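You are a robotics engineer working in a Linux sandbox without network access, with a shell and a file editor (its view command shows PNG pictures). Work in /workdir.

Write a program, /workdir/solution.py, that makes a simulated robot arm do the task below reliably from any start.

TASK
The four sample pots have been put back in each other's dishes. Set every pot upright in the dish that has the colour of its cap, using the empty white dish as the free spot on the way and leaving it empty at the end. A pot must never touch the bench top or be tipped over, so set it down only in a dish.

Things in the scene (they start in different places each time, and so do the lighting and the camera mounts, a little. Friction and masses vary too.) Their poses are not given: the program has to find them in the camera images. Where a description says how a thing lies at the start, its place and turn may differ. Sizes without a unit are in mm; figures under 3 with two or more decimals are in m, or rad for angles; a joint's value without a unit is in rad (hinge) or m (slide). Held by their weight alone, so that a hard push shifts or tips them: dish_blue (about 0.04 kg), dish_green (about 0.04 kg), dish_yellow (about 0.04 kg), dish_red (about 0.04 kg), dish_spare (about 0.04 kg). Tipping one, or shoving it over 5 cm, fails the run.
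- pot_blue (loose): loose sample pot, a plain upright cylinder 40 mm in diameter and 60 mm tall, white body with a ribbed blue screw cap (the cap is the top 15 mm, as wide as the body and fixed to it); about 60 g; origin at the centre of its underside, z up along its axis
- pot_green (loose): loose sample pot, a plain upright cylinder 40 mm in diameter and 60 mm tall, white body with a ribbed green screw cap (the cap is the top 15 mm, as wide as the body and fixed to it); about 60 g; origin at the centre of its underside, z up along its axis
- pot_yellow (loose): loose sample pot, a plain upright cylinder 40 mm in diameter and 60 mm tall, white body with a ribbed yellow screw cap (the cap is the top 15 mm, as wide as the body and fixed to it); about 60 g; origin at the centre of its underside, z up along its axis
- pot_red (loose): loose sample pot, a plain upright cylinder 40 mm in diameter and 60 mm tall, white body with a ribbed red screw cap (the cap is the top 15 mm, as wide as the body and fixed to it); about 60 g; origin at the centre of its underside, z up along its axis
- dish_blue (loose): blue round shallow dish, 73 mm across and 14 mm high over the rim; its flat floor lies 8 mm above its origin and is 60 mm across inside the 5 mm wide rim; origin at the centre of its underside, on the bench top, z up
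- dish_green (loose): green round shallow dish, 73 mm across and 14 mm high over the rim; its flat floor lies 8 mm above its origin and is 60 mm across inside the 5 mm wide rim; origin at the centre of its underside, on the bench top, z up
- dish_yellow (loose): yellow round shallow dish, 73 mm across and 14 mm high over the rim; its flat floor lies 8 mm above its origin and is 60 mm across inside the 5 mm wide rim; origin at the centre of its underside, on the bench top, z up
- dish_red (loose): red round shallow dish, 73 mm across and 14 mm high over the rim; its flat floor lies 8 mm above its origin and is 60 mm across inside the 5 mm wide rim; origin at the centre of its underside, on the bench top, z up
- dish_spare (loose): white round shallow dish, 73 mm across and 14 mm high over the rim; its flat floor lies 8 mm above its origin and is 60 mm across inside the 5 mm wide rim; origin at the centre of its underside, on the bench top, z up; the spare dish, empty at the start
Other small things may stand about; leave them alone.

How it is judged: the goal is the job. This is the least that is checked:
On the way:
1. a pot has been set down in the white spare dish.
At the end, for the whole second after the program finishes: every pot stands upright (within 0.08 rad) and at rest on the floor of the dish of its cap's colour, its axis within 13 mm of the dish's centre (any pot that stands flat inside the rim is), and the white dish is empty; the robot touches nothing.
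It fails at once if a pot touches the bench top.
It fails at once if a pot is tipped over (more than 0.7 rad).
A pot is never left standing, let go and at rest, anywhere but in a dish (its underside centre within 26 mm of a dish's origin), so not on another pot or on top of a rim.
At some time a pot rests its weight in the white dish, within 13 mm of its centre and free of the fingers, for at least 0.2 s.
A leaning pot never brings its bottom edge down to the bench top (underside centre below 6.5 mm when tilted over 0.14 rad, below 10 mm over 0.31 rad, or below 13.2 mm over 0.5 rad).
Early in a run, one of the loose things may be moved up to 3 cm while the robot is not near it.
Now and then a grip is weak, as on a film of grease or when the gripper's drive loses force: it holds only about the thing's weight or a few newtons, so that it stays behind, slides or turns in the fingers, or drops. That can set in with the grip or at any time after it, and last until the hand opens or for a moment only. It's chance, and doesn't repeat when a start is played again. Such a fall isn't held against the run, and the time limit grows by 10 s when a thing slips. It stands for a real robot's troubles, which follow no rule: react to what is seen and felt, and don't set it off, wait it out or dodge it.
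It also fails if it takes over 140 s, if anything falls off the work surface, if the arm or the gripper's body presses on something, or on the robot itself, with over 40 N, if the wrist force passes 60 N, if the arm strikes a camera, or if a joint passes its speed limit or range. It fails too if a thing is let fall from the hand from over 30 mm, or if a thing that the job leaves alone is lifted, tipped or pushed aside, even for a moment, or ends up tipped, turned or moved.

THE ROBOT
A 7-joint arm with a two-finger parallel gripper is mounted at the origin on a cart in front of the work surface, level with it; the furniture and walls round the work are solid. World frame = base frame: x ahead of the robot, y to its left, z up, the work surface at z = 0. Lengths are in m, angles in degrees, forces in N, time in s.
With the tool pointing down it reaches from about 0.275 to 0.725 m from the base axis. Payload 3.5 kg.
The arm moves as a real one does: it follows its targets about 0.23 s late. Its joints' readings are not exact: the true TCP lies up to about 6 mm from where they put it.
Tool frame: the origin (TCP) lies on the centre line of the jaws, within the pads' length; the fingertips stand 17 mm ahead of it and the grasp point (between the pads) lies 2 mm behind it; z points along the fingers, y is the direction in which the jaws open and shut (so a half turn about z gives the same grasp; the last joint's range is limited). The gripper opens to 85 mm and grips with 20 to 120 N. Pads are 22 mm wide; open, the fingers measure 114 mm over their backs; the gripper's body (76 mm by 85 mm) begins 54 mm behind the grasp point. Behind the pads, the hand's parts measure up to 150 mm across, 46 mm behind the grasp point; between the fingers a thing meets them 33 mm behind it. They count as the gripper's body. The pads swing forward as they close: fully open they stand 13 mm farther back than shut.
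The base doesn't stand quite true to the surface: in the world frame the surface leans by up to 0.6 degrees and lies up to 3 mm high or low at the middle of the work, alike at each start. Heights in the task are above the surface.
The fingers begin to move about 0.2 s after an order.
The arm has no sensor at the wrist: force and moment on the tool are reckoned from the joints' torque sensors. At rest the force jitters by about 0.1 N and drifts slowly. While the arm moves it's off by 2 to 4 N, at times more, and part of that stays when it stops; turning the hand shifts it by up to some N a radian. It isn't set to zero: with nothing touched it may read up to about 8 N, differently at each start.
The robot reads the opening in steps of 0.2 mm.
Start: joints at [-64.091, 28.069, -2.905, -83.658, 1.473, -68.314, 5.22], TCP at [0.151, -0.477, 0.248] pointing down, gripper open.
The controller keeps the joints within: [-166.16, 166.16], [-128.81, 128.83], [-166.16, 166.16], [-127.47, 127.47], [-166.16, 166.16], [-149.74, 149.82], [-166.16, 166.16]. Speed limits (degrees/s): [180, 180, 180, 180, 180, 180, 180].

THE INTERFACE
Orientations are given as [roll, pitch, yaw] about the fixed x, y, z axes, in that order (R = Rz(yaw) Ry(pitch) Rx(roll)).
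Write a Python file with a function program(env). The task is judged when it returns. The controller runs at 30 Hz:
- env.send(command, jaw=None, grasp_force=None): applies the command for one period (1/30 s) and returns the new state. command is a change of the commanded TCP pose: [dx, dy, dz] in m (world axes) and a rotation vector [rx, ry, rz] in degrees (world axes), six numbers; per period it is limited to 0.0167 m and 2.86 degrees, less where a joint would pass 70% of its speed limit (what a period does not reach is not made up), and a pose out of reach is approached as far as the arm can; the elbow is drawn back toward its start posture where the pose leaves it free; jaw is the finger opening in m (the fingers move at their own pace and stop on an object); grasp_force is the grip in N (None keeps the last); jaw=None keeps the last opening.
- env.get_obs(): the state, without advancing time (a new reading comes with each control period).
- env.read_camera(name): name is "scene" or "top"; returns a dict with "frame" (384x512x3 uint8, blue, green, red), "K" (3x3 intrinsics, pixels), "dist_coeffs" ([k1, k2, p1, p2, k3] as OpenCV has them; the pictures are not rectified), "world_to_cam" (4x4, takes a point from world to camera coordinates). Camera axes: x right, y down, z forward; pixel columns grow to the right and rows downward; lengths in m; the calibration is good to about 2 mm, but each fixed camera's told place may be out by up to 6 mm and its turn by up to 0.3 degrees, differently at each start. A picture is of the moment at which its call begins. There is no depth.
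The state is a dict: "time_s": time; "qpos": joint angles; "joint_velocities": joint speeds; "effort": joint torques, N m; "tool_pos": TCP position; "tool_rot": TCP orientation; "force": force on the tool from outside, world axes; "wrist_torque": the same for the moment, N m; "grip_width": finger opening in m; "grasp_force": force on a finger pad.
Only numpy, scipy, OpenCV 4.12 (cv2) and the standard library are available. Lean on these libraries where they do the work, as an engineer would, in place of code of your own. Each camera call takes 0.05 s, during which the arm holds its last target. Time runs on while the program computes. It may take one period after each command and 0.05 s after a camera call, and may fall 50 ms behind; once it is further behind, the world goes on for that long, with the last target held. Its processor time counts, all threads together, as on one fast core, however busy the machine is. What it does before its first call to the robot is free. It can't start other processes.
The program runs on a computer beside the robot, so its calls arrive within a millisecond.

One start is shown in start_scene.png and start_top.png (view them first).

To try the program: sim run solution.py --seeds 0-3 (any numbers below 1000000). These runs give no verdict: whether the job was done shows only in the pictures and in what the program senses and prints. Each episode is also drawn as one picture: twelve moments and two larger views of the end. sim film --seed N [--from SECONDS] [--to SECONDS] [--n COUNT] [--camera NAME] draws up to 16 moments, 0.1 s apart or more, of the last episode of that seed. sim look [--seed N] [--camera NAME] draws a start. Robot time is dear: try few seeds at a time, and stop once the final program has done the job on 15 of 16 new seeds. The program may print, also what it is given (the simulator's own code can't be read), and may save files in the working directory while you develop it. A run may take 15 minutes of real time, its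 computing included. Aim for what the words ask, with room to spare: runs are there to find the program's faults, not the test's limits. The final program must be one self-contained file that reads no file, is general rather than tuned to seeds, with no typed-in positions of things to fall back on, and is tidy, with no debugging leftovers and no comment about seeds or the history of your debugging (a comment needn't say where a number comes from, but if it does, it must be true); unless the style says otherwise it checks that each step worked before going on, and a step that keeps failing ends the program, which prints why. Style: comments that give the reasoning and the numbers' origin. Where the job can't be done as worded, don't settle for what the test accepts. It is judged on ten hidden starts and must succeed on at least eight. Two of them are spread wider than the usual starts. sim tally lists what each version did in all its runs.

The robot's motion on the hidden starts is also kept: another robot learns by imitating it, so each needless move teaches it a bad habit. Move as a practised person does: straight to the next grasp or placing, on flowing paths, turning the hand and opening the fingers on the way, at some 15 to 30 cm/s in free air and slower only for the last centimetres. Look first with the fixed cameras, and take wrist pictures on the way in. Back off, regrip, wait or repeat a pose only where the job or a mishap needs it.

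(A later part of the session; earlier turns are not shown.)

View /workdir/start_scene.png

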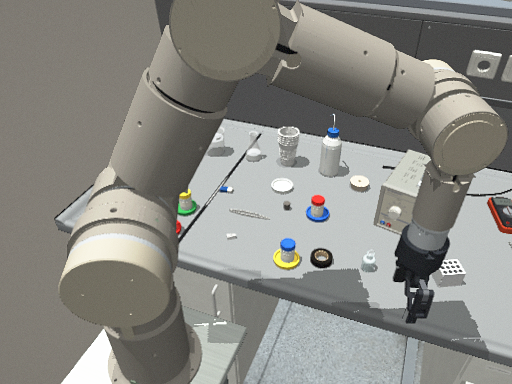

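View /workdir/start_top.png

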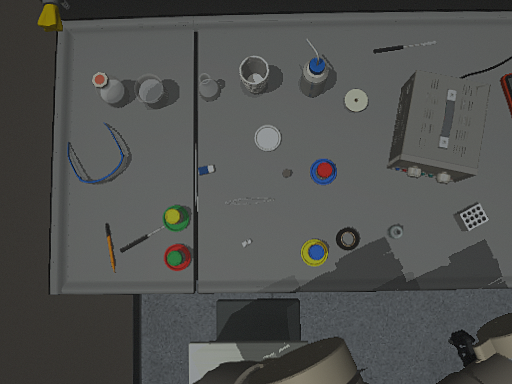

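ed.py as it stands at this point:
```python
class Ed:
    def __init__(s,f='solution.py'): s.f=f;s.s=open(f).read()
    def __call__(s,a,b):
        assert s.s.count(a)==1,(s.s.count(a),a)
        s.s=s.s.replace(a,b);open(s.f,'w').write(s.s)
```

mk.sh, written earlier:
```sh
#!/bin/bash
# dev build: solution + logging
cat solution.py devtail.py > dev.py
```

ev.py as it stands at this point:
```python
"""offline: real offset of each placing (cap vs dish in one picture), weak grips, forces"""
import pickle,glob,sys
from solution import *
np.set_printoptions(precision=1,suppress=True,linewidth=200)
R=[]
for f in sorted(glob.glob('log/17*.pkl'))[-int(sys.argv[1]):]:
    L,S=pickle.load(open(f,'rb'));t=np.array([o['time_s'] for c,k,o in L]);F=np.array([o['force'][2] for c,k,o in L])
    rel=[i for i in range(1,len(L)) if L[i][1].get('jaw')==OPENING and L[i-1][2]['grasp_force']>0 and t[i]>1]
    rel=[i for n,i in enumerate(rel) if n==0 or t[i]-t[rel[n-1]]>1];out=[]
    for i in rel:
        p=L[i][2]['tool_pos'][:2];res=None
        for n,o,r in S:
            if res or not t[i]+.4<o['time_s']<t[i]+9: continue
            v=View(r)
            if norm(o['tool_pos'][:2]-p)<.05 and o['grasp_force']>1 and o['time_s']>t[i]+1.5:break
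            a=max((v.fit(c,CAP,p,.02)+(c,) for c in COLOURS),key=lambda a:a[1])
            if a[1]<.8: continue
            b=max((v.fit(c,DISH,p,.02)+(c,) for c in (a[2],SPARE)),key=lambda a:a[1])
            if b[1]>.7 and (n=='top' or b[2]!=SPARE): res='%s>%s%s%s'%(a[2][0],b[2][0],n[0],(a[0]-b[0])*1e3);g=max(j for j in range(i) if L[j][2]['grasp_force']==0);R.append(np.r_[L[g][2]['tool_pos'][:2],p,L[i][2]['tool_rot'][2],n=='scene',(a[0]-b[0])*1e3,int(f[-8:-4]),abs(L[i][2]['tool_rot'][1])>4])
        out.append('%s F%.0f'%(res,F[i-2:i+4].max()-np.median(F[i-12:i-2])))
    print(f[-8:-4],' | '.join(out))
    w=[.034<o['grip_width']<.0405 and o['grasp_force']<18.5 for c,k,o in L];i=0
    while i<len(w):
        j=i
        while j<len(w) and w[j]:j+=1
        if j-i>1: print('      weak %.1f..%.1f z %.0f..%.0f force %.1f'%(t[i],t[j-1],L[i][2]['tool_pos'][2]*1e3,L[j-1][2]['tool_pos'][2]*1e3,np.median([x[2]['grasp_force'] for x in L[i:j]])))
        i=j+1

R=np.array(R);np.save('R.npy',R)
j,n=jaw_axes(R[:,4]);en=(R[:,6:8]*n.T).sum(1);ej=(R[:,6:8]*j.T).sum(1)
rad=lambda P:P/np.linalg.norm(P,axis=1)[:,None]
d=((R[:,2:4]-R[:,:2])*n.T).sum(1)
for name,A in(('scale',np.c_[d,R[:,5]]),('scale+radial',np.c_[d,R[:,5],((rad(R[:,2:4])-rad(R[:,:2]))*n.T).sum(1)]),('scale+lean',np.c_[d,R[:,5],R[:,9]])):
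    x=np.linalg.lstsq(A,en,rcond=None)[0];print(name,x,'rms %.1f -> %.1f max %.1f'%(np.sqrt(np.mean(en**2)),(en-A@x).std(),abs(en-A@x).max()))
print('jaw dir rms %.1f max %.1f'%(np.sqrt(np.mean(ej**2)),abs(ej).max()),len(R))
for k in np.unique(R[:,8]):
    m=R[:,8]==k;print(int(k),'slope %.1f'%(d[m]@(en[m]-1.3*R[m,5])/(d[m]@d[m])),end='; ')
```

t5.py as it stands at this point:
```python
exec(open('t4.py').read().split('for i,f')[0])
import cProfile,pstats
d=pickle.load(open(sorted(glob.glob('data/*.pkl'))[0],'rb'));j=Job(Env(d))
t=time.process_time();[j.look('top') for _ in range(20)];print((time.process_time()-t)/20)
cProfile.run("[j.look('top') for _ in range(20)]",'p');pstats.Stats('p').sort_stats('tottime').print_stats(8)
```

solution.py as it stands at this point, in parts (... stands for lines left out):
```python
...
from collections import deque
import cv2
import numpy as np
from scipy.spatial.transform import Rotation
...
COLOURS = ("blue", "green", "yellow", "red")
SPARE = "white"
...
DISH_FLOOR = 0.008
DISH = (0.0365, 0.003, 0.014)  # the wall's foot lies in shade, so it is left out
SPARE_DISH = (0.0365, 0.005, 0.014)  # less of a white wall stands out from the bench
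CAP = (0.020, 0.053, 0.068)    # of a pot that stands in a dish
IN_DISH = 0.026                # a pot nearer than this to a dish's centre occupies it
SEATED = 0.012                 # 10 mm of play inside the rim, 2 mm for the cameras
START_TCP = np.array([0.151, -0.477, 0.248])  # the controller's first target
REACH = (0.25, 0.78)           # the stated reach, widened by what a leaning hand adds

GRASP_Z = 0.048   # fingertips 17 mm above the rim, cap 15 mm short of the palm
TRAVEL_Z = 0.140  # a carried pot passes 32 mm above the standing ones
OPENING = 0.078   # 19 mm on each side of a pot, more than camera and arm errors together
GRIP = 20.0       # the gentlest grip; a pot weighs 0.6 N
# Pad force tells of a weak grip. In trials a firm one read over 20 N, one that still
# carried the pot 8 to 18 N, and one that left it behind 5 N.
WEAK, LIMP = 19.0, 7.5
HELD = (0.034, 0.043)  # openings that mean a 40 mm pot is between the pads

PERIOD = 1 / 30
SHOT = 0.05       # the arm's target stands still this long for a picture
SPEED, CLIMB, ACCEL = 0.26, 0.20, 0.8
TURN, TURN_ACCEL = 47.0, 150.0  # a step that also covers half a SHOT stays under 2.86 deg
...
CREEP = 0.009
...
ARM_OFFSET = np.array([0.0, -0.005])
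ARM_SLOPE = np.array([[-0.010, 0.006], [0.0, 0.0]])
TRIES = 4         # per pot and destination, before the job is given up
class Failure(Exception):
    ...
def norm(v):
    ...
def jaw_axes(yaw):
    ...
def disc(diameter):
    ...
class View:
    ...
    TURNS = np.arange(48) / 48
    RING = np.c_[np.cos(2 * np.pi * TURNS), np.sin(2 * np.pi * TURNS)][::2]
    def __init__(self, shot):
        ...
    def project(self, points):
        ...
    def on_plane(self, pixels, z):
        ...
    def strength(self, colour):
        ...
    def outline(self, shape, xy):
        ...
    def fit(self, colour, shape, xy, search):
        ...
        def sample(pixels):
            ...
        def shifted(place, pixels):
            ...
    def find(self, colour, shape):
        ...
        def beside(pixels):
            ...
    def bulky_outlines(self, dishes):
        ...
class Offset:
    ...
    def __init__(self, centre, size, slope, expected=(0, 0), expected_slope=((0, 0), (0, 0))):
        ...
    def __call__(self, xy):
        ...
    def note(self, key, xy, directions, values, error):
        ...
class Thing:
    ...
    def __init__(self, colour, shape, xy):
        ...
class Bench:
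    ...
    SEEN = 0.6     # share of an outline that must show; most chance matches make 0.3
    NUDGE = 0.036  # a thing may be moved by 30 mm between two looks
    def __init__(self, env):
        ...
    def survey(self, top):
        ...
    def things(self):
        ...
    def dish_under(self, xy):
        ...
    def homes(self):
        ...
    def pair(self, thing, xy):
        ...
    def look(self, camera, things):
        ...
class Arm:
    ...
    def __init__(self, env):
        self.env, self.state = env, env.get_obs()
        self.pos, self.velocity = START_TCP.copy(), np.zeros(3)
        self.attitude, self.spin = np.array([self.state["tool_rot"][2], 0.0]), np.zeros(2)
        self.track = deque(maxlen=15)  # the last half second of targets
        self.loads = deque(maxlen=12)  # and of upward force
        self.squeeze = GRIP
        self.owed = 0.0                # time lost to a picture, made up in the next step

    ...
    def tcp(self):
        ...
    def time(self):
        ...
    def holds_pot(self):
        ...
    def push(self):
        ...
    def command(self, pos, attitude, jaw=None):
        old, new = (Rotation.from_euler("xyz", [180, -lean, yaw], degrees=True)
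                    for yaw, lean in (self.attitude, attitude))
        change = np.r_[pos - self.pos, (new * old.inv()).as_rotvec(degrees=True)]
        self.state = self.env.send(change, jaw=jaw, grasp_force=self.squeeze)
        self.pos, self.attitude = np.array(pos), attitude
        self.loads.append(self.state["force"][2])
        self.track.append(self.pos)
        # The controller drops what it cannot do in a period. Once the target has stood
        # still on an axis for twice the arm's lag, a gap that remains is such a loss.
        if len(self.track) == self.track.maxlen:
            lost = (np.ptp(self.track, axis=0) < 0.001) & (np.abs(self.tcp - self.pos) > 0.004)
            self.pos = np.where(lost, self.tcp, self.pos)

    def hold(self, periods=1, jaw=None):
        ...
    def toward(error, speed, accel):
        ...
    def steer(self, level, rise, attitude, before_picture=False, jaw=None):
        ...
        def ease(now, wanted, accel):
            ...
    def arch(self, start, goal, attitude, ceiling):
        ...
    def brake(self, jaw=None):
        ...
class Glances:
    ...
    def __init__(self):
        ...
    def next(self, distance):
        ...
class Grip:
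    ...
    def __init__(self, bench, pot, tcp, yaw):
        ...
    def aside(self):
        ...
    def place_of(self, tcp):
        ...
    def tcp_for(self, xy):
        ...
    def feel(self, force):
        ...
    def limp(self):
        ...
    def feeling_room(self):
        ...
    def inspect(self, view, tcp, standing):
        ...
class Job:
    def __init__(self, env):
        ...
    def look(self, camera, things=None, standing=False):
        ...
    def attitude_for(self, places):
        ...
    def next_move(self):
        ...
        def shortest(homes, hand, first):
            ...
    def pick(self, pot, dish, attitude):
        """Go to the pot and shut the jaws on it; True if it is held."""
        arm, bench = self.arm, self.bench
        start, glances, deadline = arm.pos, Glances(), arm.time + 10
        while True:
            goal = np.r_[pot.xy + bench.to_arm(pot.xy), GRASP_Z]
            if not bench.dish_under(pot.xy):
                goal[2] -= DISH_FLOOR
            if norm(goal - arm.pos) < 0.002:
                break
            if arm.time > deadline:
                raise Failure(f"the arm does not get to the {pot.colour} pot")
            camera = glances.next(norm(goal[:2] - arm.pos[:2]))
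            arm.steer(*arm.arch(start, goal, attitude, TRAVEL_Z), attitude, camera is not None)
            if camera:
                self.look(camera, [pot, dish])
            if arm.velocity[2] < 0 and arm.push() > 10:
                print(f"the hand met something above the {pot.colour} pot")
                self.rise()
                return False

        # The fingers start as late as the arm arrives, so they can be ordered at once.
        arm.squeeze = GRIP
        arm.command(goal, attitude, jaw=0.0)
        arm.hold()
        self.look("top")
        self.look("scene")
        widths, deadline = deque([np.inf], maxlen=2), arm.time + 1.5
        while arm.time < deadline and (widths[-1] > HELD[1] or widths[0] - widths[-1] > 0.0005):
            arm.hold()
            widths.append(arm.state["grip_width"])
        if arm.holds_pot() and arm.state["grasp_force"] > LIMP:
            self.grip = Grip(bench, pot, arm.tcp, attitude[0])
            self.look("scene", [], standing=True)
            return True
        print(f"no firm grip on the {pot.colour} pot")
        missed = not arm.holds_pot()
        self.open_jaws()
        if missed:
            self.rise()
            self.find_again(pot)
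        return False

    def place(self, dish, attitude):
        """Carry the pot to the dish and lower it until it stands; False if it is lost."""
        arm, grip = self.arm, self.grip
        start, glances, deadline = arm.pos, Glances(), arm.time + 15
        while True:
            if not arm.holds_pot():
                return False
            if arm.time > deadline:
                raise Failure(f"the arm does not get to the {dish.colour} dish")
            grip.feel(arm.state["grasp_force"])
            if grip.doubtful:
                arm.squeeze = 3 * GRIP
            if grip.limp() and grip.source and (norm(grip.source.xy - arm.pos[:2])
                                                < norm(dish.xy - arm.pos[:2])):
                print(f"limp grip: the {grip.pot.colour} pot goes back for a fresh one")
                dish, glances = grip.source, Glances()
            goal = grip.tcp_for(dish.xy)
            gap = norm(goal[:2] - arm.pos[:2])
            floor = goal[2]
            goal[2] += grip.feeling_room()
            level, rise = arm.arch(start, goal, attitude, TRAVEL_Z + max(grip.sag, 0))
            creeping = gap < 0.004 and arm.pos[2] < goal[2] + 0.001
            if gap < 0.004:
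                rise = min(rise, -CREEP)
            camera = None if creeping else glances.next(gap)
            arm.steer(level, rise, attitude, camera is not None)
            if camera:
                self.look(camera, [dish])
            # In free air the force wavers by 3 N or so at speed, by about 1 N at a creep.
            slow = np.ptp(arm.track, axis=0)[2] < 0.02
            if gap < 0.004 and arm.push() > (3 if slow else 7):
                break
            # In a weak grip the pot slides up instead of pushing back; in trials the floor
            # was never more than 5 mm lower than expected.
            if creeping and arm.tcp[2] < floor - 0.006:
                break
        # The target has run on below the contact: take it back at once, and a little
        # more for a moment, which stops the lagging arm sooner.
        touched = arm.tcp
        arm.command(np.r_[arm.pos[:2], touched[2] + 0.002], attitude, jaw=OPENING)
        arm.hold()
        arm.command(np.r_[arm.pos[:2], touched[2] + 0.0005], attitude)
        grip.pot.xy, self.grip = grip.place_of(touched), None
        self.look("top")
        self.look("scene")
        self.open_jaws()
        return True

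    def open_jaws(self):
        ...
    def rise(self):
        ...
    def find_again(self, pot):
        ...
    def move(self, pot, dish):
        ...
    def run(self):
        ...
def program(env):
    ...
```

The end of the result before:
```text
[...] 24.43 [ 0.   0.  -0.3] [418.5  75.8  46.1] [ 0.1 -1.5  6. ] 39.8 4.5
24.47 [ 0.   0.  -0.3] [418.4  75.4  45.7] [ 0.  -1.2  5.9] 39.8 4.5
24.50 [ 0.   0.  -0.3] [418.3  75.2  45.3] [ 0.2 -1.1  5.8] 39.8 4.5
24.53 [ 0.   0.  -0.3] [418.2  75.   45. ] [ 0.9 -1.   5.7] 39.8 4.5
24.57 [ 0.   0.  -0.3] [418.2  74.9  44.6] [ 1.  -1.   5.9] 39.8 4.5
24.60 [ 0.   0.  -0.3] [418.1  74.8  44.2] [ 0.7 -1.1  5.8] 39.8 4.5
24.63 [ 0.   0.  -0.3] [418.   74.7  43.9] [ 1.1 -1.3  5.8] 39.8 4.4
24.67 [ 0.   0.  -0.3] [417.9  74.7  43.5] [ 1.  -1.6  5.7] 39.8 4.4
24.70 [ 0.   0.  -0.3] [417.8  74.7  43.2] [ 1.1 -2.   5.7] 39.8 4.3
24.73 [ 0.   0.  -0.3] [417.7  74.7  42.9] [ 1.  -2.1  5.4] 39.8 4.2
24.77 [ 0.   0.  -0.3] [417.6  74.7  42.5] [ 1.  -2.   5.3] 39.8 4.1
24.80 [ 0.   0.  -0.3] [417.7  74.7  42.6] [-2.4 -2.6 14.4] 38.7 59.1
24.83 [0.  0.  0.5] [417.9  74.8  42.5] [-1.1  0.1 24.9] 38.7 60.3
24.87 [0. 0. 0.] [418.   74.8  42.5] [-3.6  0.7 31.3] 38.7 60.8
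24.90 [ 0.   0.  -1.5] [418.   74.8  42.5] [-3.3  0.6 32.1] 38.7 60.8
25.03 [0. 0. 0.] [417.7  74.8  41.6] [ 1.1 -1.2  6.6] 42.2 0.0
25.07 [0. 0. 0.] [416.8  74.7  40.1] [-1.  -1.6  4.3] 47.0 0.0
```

```bash
cd /workdir; cat > t12.py <<'E'
import pickle,glob,sys,numpy as np
np.set_printoptions(precision=1,suppress=True,linewidth=200)
f=glob.glob('log/*_2106.pkl')[0];L,S=pickle.load(open(f,'rb'))
C=np.array([.151,-.477,.248])+np.cumsum([c[:3] for c,k,o in L],0)
for i,((c,k,o),p) in enumerate(zip(L,C)):
    if (27.3<o['time_s']<32 and i%2==0) or (o['time_s']<27 and k['jaw']==0) : print('%.2f'%o['time_s'],p*1e3,(o['tool_pos']-p)*1e3,o['tool_rot'],o['qpos'])
E
python3 t12.py
```

```text
2.74 [ 465.2 -119.1   48. ] [ 0.8  1.6 24.1] [-179.9   -0.1  -19.7] [ -10.8   37.4    4.7 -103.    -4.3  -39.6   15.9]
8.56 [626.9 -37.2  48. ] [ 0.   0.  26.2] [-179.8    0.     5. ] [ -3.7  51.4  10.2 -70.9  -9.1 -58.6   2.5]
14.01 [ 575.2 -322.7   48. ] [-0.   2.2 26.7] [180.   -0.  -15.1] [-26.1  57.4   4.1 -58.6  -3.9 -64.1  -7. ]
19.86 [464.   93.1  48. ] [ 5.1  1.2 31.4] [-179.7   -0.4  -14.9] [ 20.5  39.2  -3.6 -99.4   3.6 -41.   29.9]
27.34 [685.7 208.2  58.4] [-0.7 -3.5 39.4] [-179.9   -8.    15. ] [ 16.7  55.3  10.8 -58.7 -11.4 -59.   12.5]
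27.41 [685.7 208.2  51.7] [ 0.2 -1.3 33.7] [-179.9   -8.1   15. ] [ 16.9  56.3  10.7 -58.8 -11.5 -57.8  12.8]
27.48 [685.7 208.2  48. ] [ 0.3 -1.1 25.8] [-179.9   -8.    14.9] [ 17.   57.3  10.4 -59.  -11.6 -56.7  13. ]
27.64 [685.7 208.2  48. ] [-0.6 -0.8  6.4] [-180.    -7.8   14.9] [ 17.3  58.8  10.1 -59.4 -11.7 -54.8  13.2]
27.71 [685.7 208.2  48. ] [-0.2 -0.3  3.9] [-180.    -7.9   14.9] [ 17.3  59.   10.  -59.5 -11.7 -54.5  13.2]
27.77 [685.7 208.2  48. ] [ 0.4 -0.   3.1] [-180.    -8.    14.9] [ 17.4  59.1   9.9 -59.5 -11.7 -54.3  13.2]
27.84 [685.7 208.2  48. ] [0.7 0.  2.6] [180.   -8.1  14.9] [ 17.4  59.2   9.9 -59.5 -11.7 -54.2  13.2]
27.91 [685.7 208.2  48. ] [0.8 0.  2.1] [180.   -8.1  14.9] [ 17.4  59.2   9.8 -59.5 -11.7 -54.2  13.2]
27.98 [685.7 208.2  48. ] [1.  0.  2.2] [179.9  -8.1  15. ] [ 17.5  59.2   9.8 -59.4 -11.7 -54.1  13.2]
28.09 [685.7 208.2  50.7] [ 1.2  0.1 -0.5] [179.9  -8.2  15. ] [ 17.5  59.2   9.7 -59.4 -11.6 -54.1  13.2]
28.16 [685.7 208.2  56.9] [ 1.1  0.1 -6.7] [179.9  -8.2  15. ] [ 17.5  59.2   9.7 -59.4 -11.6 -54.1  13.1]
28.23 [685.7 208.2  71.8] [  1.1   0.  -21.6] [179.9  -8.2  15. ] [ 17.5  59.2   9.6 -59.4 -11.6 -54.1  13.1]
28.34 [685.7 208.2  90.2] [ -3.   -1.2 -37.1] [179.9  -7.5  15. ] [ 17.5  58.9   9.7 -59.4 -11.3 -55.1  13. ]
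28.41 [683.6 207.  103.5] [ -0.   -0.2 -41.4] [179.8  -7.6  15. ] [ 17.5  58.3   9.7 -59.1 -11.3 -55.9  12.9]
28.48 [678.4 204.2 116.5] [  6.5   2.9 -42.2] [179.8  -7.8  15. ] [ 17.5  57.4   9.7 -58.6 -11.2 -57.   12.8]
28.54 [670.  199.7 127. ] [ 14.8   8.4 -39.1] [179.9  -8.   15. ] [ 17.5  56.4   9.8 -58.4 -11.  -58.1  12.6]
28.61 [658.5 193.6 134.6] [ 24.8  15.  -33.2] [-179.9   -8.2   15. ] [ 17.5  55.1   9.8 -58.6 -10.6 -58.9  12.4]
28.68 [638.2 182.7 139.4] [ 41.3  24.  -25.4] [-179.8   -8.4   15. ] [ 17.5  53.6   9.5 -59.5 -10.  -59.2  12.1]
28.79 [617.2 171.4 139.9] [46.2 25.2 -9.6] [-179.9   -8.3   15. ] [ 17.7  50.3   8.1 -63.5  -8.5 -58.5  11.4]
28.86 [601.9 163.2 140. ] [50.5 27.3 -3.3] [-180.    -8.4   15.1] [ 17.9  48.4   7.1 -66.4  -7.5 -57.3  10.8]
28.93 [580.9 152.  140. ] [58.3 31.8 -0. ] [-180.    -8.4   15.1] [ 18.2  46.5   6.  -69.8  -6.4 -55.7  10.1]
29.04 [559.9 140.7 140. ] [52.8 29.2  2.6] [-180.    -8.3   15.1] [ 18.7  43.2   4.  -76.2  -4.6 -52.5   8.8]
29.11 [544.7 132.5 140. ] [53.8 29.5  3.6] [-180.    -8.3   15.1] [ 19.1  41.6   2.9 -79.5  -3.6 -50.7   8.1]
29.23 [518.  118.1 140. ] [54.2 29.9  4.1] [-180.    -8.4   15.2] [ 19.6  38.7   1.1 -85.4  -2.  -47.6   6.5]
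29.29 [503.5 110.3 139.4] [53.1 29.1  5. ] [-180.    -8.3   15.1] [ 20.   37.    0.2 -88.7  -1.1 -46.    5.7]
29.41 [483.4  99.4 128.9] [47.8 26.1 15.5] [-179.9   -8.5   15.1] [ 20.5  34.4  -1.4 -94.    0.3 -43.1   4.1]
29.48 [475.4  95.1 118.8] [41.3 22.3 24.4] [-180.    -8.5   15.1] [ 20.8  33.1  -2.2 -96.9   1.1 -41.5   3.2]
29.54 [470.   92.2 100.7] [34.9 18.6 39.2] [-179.9   -8.6   15. ] [ 21.   32.2  -2.9 -99.5   1.7 -39.8   2.3]
29.66 [469.5  92.2  82.4] [18.7  9.8 43.9] [-179.9   -8.7   15. ] [  21.2   32.    -3.8 -103.4    2.8  -36.     1. ]
29.73 [469.5  92.2  70.2] [12.6  6.5 46.6] [-179.9   -8.7   15. ] [  21.3   32.4   -4.1 -105.     3.3  -34.     0.4]
29.79 [469.5  92.2  60.9] [ 9.6  5.1 44.5] [-179.9   -8.8   15. ] [  21.3   33.4   -4.1 -106.1    3.7  -31.9   -0. ]
29.86 [469.5  92.2  54.6] [ 7.6  4.4 38.4] [-179.8   -8.7   15. ] [  21.3   34.6   -4.2 -106.8    4.1  -30.    -0.4]
29.93 [469.5  92.2  51.9] [ 6.   4.2 29.6] [-179.8   -8.6   15.1] [  21.3   35.8   -4.1 -107.4    4.5  -28.3   -0.8]
29.99 [469.5  92.2  51.3] [ 5.   3.7 20.8] [-179.9   -8.6   15.1] [  21.3   36.9   -4.1 -107.7    4.8  -27.    -1.1]
30.06 [469.5  92.2  50.7] [ 4.3  3.7 14.5] [-179.9   -8.5   15.1] [  21.3   37.7   -4.1 -107.9    5.1  -26.    -1.3]
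30.12 [467.1  92.2  51. ] [5.7 2.9 9.2] [-179.9   -8.4   15.1] [  21.3   38.3   -4.2 -108.1    5.3  -25.4   -1.5]
30.19 [465.8  92.2  50.4] [6.1 1.7 6.6] [-179.9   -8.3   15. ] [  21.3   38.7   -4.3 -108.2    5.5  -25.    -1.7]
30.26 [465.4  92.2  49.8] [5.3 0.9 5.2] [-179.9   -8.3   14.9] [  21.3   38.9   -4.5 -108.3    5.7  -24.7   -1.9]
30.32 [465.3  92.2  49.2] [3.8 0.7 4.5] [-180.    -8.2   14.9] [  21.5   39.    -4.6 -108.5    6.   -24.5   -2.1]
30.39 [465.2  92.2  48.6] [2.5 0.6 3.9] [-180.    -8.2   14.9] [  21.6   39.1   -4.7 -108.7    6.2  -24.3   -2.2]
30.46 [465.2  92.2  48. ] [1.6 0.6 3.5] [-180.    -8.1   14.9] [  21.7   39.2   -4.8 -108.7    6.4  -24.1   -2.4]
30.52 [465.2  92.2  47.4] [1.2 0.6 3.1] [-180.    -8.1   14.9] [  21.8   39.4   -4.9 -108.8    6.6  -24.    -2.5]
30.59 [465.2  92.2  46.8] [0.8 0.6 2.9] [-180.    -8.1   14.9] [  21.9   39.5   -5.  -108.7    6.7  -23.9   -2.7]
30.66 [465.2  92.2  46.2] [0.3 0.5 2.6] [-180.    -8.    14.9] [  21.9   39.6   -5.1 -108.7    6.9  -23.9   -2.8]
30.73 [465.2  92.2  45.7] [0.5 0.5 2.9] [-180.    -8.1   15. ] [  22.    39.7   -5.2 -108.7    7.1  -23.8   -3. ]
30.79 [465.2  92.2  44.2] [0.5 0.5 4.4] [180.   -8.1  15. ] [  22.1   39.7   -5.3 -108.7    7.2  -23.8   -3.1]
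30.96 [465.2  92.2  44.2] [-1.   0.   1.4] [-180.    -7.9   14.9] [  22.2   40.1   -5.4 -108.7    7.6  -23.6   -3.4]
31.02 [465.2  92.2  46.9] [-0.8  0.1 -1.8] [-180.    -7.9   14.9] [  22.2   40.2   -5.4 -108.7    7.6  -23.5   -3.5]
31.09 [465.2  92.2  53.1] [-1.4  0.  -8.7] [-180.    -7.8   14.9] [  22.2   40.3   -5.5 -108.7    7.7  -23.5   -3.5]
31.16 [465.2  92.2  62.9] [ -0.7  -0.1 -17.5] [180.   -7.9  14.6] [  22.4   40.3   -5.7 -108.5    7.9  -23.6   -3.4]
31.23 [465.2  92.2  75.7] [ -1.6  -0.4 -28.4] [180.   -7.7  13.9] [  22.7   40.2   -6.1 -108.3    8.1  -24.2   -2.8]
31.29 [465.2  92.2  89.1] [ -1.8  -0.6 -35.7] [180.   -7.7  12.7] [  23.3   39.7   -6.8 -107.9    8.4  -25.2   -1.7]
31.36 [465.9  89.6 102.4] [ -1.9   2.  -39.9] [179.9  -7.7  11. ] [  24.2   39.    -7.8 -107.3    8.6  -26.5   -0. ]
31.43 [467.4  83.6 114.9] [ -3.    8.  -41.4] [179.9  -7.8   8.8] [  25.3   38.2   -9.  -106.6    8.9  -28.2    2.2]
31.49 [469.9  74.2 124.5] [ -4.9  16.8 -39. ] [179.9  -7.8   6.3] [  26.4   37.3  -10.4 -105.7    9.1  -30.     4.7]
31.56 [473.3  61.2 131.2] [ -7.   27.  -33.4] [179.9  -7.9   3.6] [  27.3   36.5  -11.7 -104.8    9.3  -32.     7.1]
31.62 [477.4  45.1 134.5] [ -9.4  37.7 -25.3] [180.   -8.    0.7] [  27.7   35.8  -13.  -103.8    9.4  -33.8    9.4]
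31.69 [481.8  28.3 134.9] [-11.2  46.2 -16.2] [180.   -8.   -2.2] [  27.5   35.4  -14.1 -102.8    9.5  -35.3   11.3]
31.76 [486.1  11.6 134.9] [-12.3  52.3  -9.2] [-180.    -8.1   -5. ] [  26.9   35.1  -14.9 -101.9    9.7  -36.6   12.8]
31.82 [490.5  -5.2 135. ] [-13.   55.2  -5. ] [-180.    -8.1   -7.7] [  25.6   35.1  -15.5 -101.1    9.8  -37.5   13.6]
31.89 [494.9 -22.  135. ] [-13.1  56.8  -1.7] [-179.9   -8.1   -9.9] [  23.8   35.2  -15.8 -100.4    9.9  -38.2   13.9]
```

```bash
cd /workdir; cat > t13.py <<'E'
import pickle,glob,numpy as np
A=[];B=[]
for f in glob.glob('log/17*.pkl')+glob.glob('old/17*.pkl'):
    L,S=pickle.load(open(f,'rb'));F=np.array([o['force'][2] for c,k,o in L]);z=np.array([o['tool_pos'][2] for c,k,o in L]);C=np.cumsum([c[2] for c,k,o in L])
    a=b=0
    for i in range(15,len(L)):
        if L[i][0][2]<0 and z[i]>.0545:
            p=F[i]-np.median(F[i-11:i+1])
            if np.ptp(C[i-14:i+1])<.02:
                if z[i]<.09: a=max(a,p)
            else:b=max(b,p)
    A.append(a);B.append(b)
print(np.round(sorted(A),1),np.round(sorted(B),1))
E
python3 t13.py; python3 - <<'E'
from ed import Ed
rep=Ed()
rep("jaw=jaw, grasp_force=self.squeeze)","jaw=jaw, grasp_force=GRIP)")
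rep("        self.squeeze = GRIP\n","")
rep('''            if grip.doubtful:
                arm.squeeze = 3 * GRIP
''','')
rep('''        arm.squeeze = GRIP
''','')
s=rep.s;a=s.index("        # The controller drops what");b=s.index("    def hold(")
rep(s[a:b],'''
    def realign(self):
        """At rest the arm settles to within 3 mm of its target. A wider gap is a part of a
        step that the controller dropped, as it does at the end of the arm's reach."""
        if norm(self.tcp - self.pos) > 0.006:
            self.pos = self.tcp

''')
rep('''        if arm.holds_pot() and arm.state["grasp_force"] > LIMP:
''','''        arm.realign()
        if arm.holds_pot() and arm.state["grasp_force"] > LIMP:
''')
rep('''            if gap < 0.004 and arm.push() > (3 if slow else 7):
                break
''','''            if gap < 0.004 and arm.push() > (3 if slow else 7):
                if arm.tcp[2] < floor + grip.feeling_room():
                    break
                # Too high to let go: back up and feel the way down from higher.
                print(f"the {grip.pot.colour} pot met something above the {dish.colour} dish")
                grip.doubtful, glances = True, Glances()
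                self.rise()
''')
rep('''# Pad force tells of a weak grip. In trials a firm one read over 20 N, one that still
# carried the pot 8 to 18 N, and one that left it behind 5 N.
''','''# Pad force tells of most weak grips. In trials a firm one read over 20 N, weak ones that
# still carried the pot 8 to 18 N, and ones that let it slide as it was lifted 5 N or less.
''')
rep("GRIP = 20.0       # the gentlest grip; a pot weighs 0.6 N","GRIP = 20.0       # the gentlest; a pot weighs 0.6 N, and more force did not cure weak grips")
E
./mk.sh; cp dev.py inj.py; cat >> inj.py <<'E'

# fault injection: sensing is falsified, the physics is untouched
_send=Spy.send;_fa=Job.find_again;_init=Job.__init__
def init(s,env): _init(s,env); env.job=s; env.n=0; env.g=None; env.k=0
Job.__init__=init
def send(s,c,**k):
    j=s.job;g=j.grip
    if g is not None and g is not s.g: s.g=g;s.n+=1;s.k=0
    s.k+=1
    if g is not None and s.n==3 and s.k==1: k['jaw']=.06      # pot left standing as the hand lifts
    if g is not None and s.n==3 and s.k==24: k['jaw']=0
    o=dict(_send(s,c,**k))
    if g is not None and s.n==1 and s.k>12: o['grasp_force']=4.   # limp just after lift-off
    if g is None and s.n==4 and o['grasp_force']>10 and s.k>20 and not hasattr(s,'once') and j.arm.pos[2]<.05 and k.get('jaw') is None and s.L[-2][2]['grasp_force']<10: o['grasp_force']=4.; s.fake=3
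    if getattr(s,'fake',0)>0: s.fake-=1; o['grasp_force']=4.; s.once=1
    if g is not None and s.n==6 and j.arm.velocity[2]<-.1 and j.arm.pos[2]<.085 and not hasattr(s,'bump'): s.bump=1;o['force']=o['force']+np.array([0,0,12.])
    return o
Spy.send=send
_l2=Job.look
def fa(s,pot):
    t=s.arm.time;real=View.fit
    View.fit=lambda v,c,sh,xy,r: (xy,0) if s.arm.time<t+1.2 and sh==CAP else real(v,c,sh,xy,r)
    pot.xy=pot.xy+[.03,.04]
    try:_fa(s,pot)
    finally: View.fit=real
    print('found again',s.arm.time,pot.xy*1e3,s.arm.tcp*1e3)
Job.find_again=fa
E
sim run inj.py --seeds 108
```

```text
[0.5 0.8 0.9 0.9 0.9 1.1 1.1 1.1 1.2 1.3 1.3 1.5 1.5 1.5 1.5 1.8 2.  2.1
 7. ] [1.9 2.  2.4 2.5 2.5 2.5 2.6 2.6 2.7 2.7 2.8 2.9 2.9 2.9 3.  3.  3.1 3.3
 3.6]
seed 108: ran (43.08 s, 0.06 s of it while the program computed)
  peaks (forces smoothed over 0.04 s; joint_speed as a share of its limit): {'wrist_N': 20.01, 'joint_speed': 0.33}
  printed:
          2.1 scene moved white dish [-16.3  -9.1]
          2.8 top moved white dish [-4.4 -2.3]
    3.2 pick green [ 605.3 -279.4] [15.  8.] True w 39.5 f 20 b [-5.5  0.4] aside [-0.4 -0.1]
    limp grip: the green pot goes back for a fresh one
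    6.5   place white [644.3 220.7] True dz -0.1 sags 0.0 -1.1 -1.1 off [ -40.  -498.2] dish age 0.1 0.1
    7.0 pick green [ 604.3 -277.5] [15.  0.] True w 39.5 f 21 b [-5.4  0.1] aside [-0.3 -0.1]
    11.3   place white [644.2 221. ] True dz -3.1 sags 0.0 -2.2 -2.0 -2.0 off [0.2 0.1] dish age 2.6 1.8
    13.5 pick red [704.8  55.9] [15.  8.] True w 39.5 f 21 b [-3.9 -1.6] aside [-0.9 -0.2]
    13.8   place red [ 604.6 -278.2] False dz -0.3 sags 0.0 off [100.2 334.1] dish age 0.8 0.7
    the red pot slipped out of the fingers
    found again 15.9 [704.9  55. ] [563.9 -77.6 248.5]
    18.4 pick red [704.9  54.9] [15.  8.] True w 39.5 f 21 b [-4.  -1.5] aside [-1.  -0.3]
    21.8   place red [ 604.6 -278.2] True dz -0.6 sags 0.0 -2.1 -2.1 -1.8 off [0.4 0.2] dish age 2.4 0.1
    no firm grip on the blue pot
    24.2 pick blue [ 448.6 -179.3] [15.  8.] False w 47.8 f 0 b [-3.2 -0.1] aside None
    24.8 pick blue [ 448.6 -179.3] [15.  8.] True w 39.5 f 21 b [-3.2 -0.1] aside [-0.2 -0.1]
    28.4   place blue [704.5  57.8] True dz -0.0 sags - -0.4 0.7 0.9 off [0.1 0.3] dish age 2.1 0.1
    30.7 pick yellow [538.4 155. ] [15.  0.] True w 39.5 f 22 b [-1.7 -1.6] aside [-1.5 -0.4]
    the yellow pot met something above the yellow dish
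    34.9   place yellow [ 452.6 -182.8] True dz -0.6 sags 0.0 0.0 -0.0 -0.4 -1.2 -1.0 off [0.4 0.5] dish age 2.7 0.1
    38.2 pick green [645.3 218.9] [15.  0.] True w 39.5 f 21 b [-2.3 -2. ] aside [-1.  -0.3]
    40.7   place green [535.9 155. ] True dz -1.9 sags 0.0 0.1 0.0 -0.3 off [0.4 0.6] dish age 1.9 0.1
    done: every pot is in the dish of its colour
    log/1799221443_2277.pkl
seed 108 drawn, picture: /workdir/pics/film_47_108.png
1 run
```

```bash
cd /workdir; cat > t14.py <<'E'
import pickle,glob
from solution import *
np.set_printoptions(precision=2,suppress=True,linewidth=200)
T=[pickle.load(open(f,'rb'))['top'] for f in sorted(glob.glob('data/*.pkl'))]
for f in sorted(glob.glob('log/17*.pkl')): T.append(pickle.load(open(f,'rb'))[1][0][2])
ref=None
for name,g in(('as is',[1,1,1]),('dark',[.5,.5,.5]),('bright',[1.6,1.6,1.6]),('warm',[.8,1,1.2]),('cool',[1.2,1,.8]),('green',[.9,1.15,.9])):
    R=[];P=[]
    for s in T:
        fr=np.clip(s['frame']*np.array(g)+np.random.randn(384,512,3)*(g[0]==.5),0,255).astype(np.uint8)
        v=View({**s,'frame':fr});d=[v.find(c,DISH) for c in COLOURS+(SPARE,)]
        p=[max((v.fit(c,CAP,x,.015) for x,q in d if x is not None),key=lambda a:a[1]) for c in COLOURS]
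        R.append([q for x,q in d+p]);P.append([x if x is not None else [0,0] for x,q in d+p])
    R=np.array(R);P=np.array(P);ref=P if ref is None else ref
    print(name,R.min(0),'white lowest',np.sort(R[:,4])[:4],'shift mm %.1f'%(np.linalg.norm(P-ref,axis=2).max()*1e3))
E
python3 t14.py; sed -n 215,330p solution.py
```

```text
as is [0.79 0.79 0.83 0.81 0.71 0.98 0.98 0.98 0.98] white lowest [0.71 0.71 0.79 0.83] shift mm 0.0
dark [0.79 0.79 0.83 0.81 0.67 0.96 0.98 0.96 0.98] white lowest [0.67 0.69 0.81 0.83] shift mm 0.2
bright [0.79 0.79 0.83 0.81 0.67 0.98 0.98 0.98 0.98] white lowest [0.67 0.67 0.75 0.85] shift mm 0.4
warm [0.69 0.77 0.79 0.81 0.71 0.96 0.96 0.85 0.96] white lowest [0.71 0.71 0.81 0.83] shift mm 1.1
cool [0.79 0.79 0.79 0.79 0.6  0.98 0.96 0.38 0.96] white lowest [0.6  0.73 0.79 0.79] shift mm 211.6
green [0.69 0.77 0.79 0.79 0.71 0.96 0.98 0.98 0.96] white lowest [0.71 0.71 0.81 0.83] shift mm 1.2
        self.centre, self.terms = centre, np.column_stack([expected, expected_slope])
        spread = np.tile([size, slope, slope], 2)
        self.readings = {"prior": np.c_[np.eye(6), self.terms.ravel()] / spread[:, None]}

    def __call__(self, xy):
        return self.terms @ np.r_[1, xy - self.centre]

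    def note(self, key, xy, directions, values, error):
        """Record its parts along `directions` at xy. A reading replaces one of the same key,
        because a second look at the same thing repeats the same error."""
        rows = np.kron(directions, np.r_[1, xy - self.centre])
        self.readings[key] = np.c_[rows, values] / error
        system = np.vstack(list(self.readings.values()))
        self.terms = np.linalg.lstsq(system[:, :6], system[:, 6], rcond=None)[0].reshape(2, 3)


class Thing:
    """A dish, or a pot known by its cap."""

    def __init__(self, colour, shape, xy):
        self.colour, self.shape, self.xy = colour, shape, xy
        # The scene camera's error: shadows and the wall's shading shift a white outline more.
        self.error = 0.003 if colour == SPARE else 0.0015
        self.paired = False  # whether both cameras have had it in view
        self.seen = {"top": -np.inf, "scene": -np.inf}  # when each camera last made it out


class Bench:
    """Where the dishes and pots are, kept up to date from both cameras."""

    SEEN = 0.6     # share of an outline that must show; most chance matches make 0.3
    NUDGE = 0.036  # a thing may be moved by 30 mm between two looks

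    def __init__(self, env):
        self.env = env
        for _ in range(TRIES):
            top, scene = View(env.read_camera("top")), View(env.read_camera("scene"))
            missing = self.survey(top)
            if not missing:
                break
        else:
            raise Failure(f"the top camera does not show the {missing}")
        places = [dish.xy for dish in self.dishes.values()]
        self.clutter = top.bulky_outlines(places)

        self.scene_eye = scene.eye

        # The offsets' likely sizes follow from the stated errors of the cameras and the arm.
        middle = np.mean(places, axis=0)
        self.to_scene = Offset(middle, 0.008, 0.012)
        for thing in self.things():
            xy, share = scene.fit(thing.colour, thing.shape, thing.xy, 0.025)
            if share >= self.SEEN:
                self.pair(thing, xy)
        # The cameras err independently, so the truth most likely lies between them,
        # a little nearer to the top camera, whose steep view is the better one.
        self.to_arm = Offset(middle, 0.005, 0.008, ARM_OFFSET + 0.4 * self.to_scene(middle), ARM_SLOPE)

    def survey(self, top):
        """Find everything in one picture; returns the name of what is missing, if anything."""
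        self.dishes, self.pots = {}, {}
        for colour in (*COLOURS, SPARE):
            xy, share = top.find(colour, DISH)
            if share < self.SEEN:
                return f"{colour} dish"
            self.dishes[colour] = Thing(colour, SPARE_DISH if colour == SPARE else DISH, xy)
        for colour in COLOURS:
            xy, share = max((top.fit(colour, CAP, dish.xy, 0.015) for dish in self.dishes.values()),
                            key=lambda found: found[1])
            if share < self.SEEN:
                return f"{colour} pot"
            self.pots[colour] = Thing(colour, CAP, xy)
        return None

    def things(self):
        return [*self.dishes.values(), *self.pots.values()]

    def dish_under(self, xy):
        """The colour of the dish at xy, or None."""
        dish = min(self.dishes.values(), key=lambda d: norm(d.xy - xy))
        return dish.colour if norm(dish.xy - xy) < IN_DISH else None

    def homes(self):
        return {colour: self.dish_under(pot.xy) for colour, pot in self.pots.items()}

    def pair(self, thing, xy):
        """The scene camera puts at xy a thing that the top camera has only just located."""
        key = (thing.shape, self.dish_under(thing.xy))
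        thing.paired = True
        self.to_scene.note(key, thing.xy, np.eye(2), xy - thing.xy, thing.error)

    def look(self, camera, things):
        """Take a picture and update those of the things that show in it."""
        now = self.env.get_obs()["time_s"]
        view = View(self.env.read_camera(camera))
        for thing in things:
            if camera == "scene" and thing.colour == SPARE and SPARE in self.homes().values():
                continue  # from the side, a pot's white body merges with the white dish
            offset = self.to_scene(thing.xy) if camera == "scene" else 0
            xy, share = view.fit(thing.colour, thing.shape, thing.xy + offset, self.NUDGE)
            change = norm(xy - offset - thing.xy)
            # Believing that a thing has moved takes a better match than seeing it in place.
            if share < self.SEEN + 0.08 * (change > 0.008) or change > self.NUDGE:
                continue
            thing.seen[camera] = now
            if camera == "top":
                thing.xy = xy
            elif now - thing.seen["top"] < 0.2 and change < 0.008:
                self.pair(thing, xy)
            elif change > 2.5 * thing.error:
                thing.xy = xy - offset
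        return view


# ------------------------------------------------------------------------ moving
```

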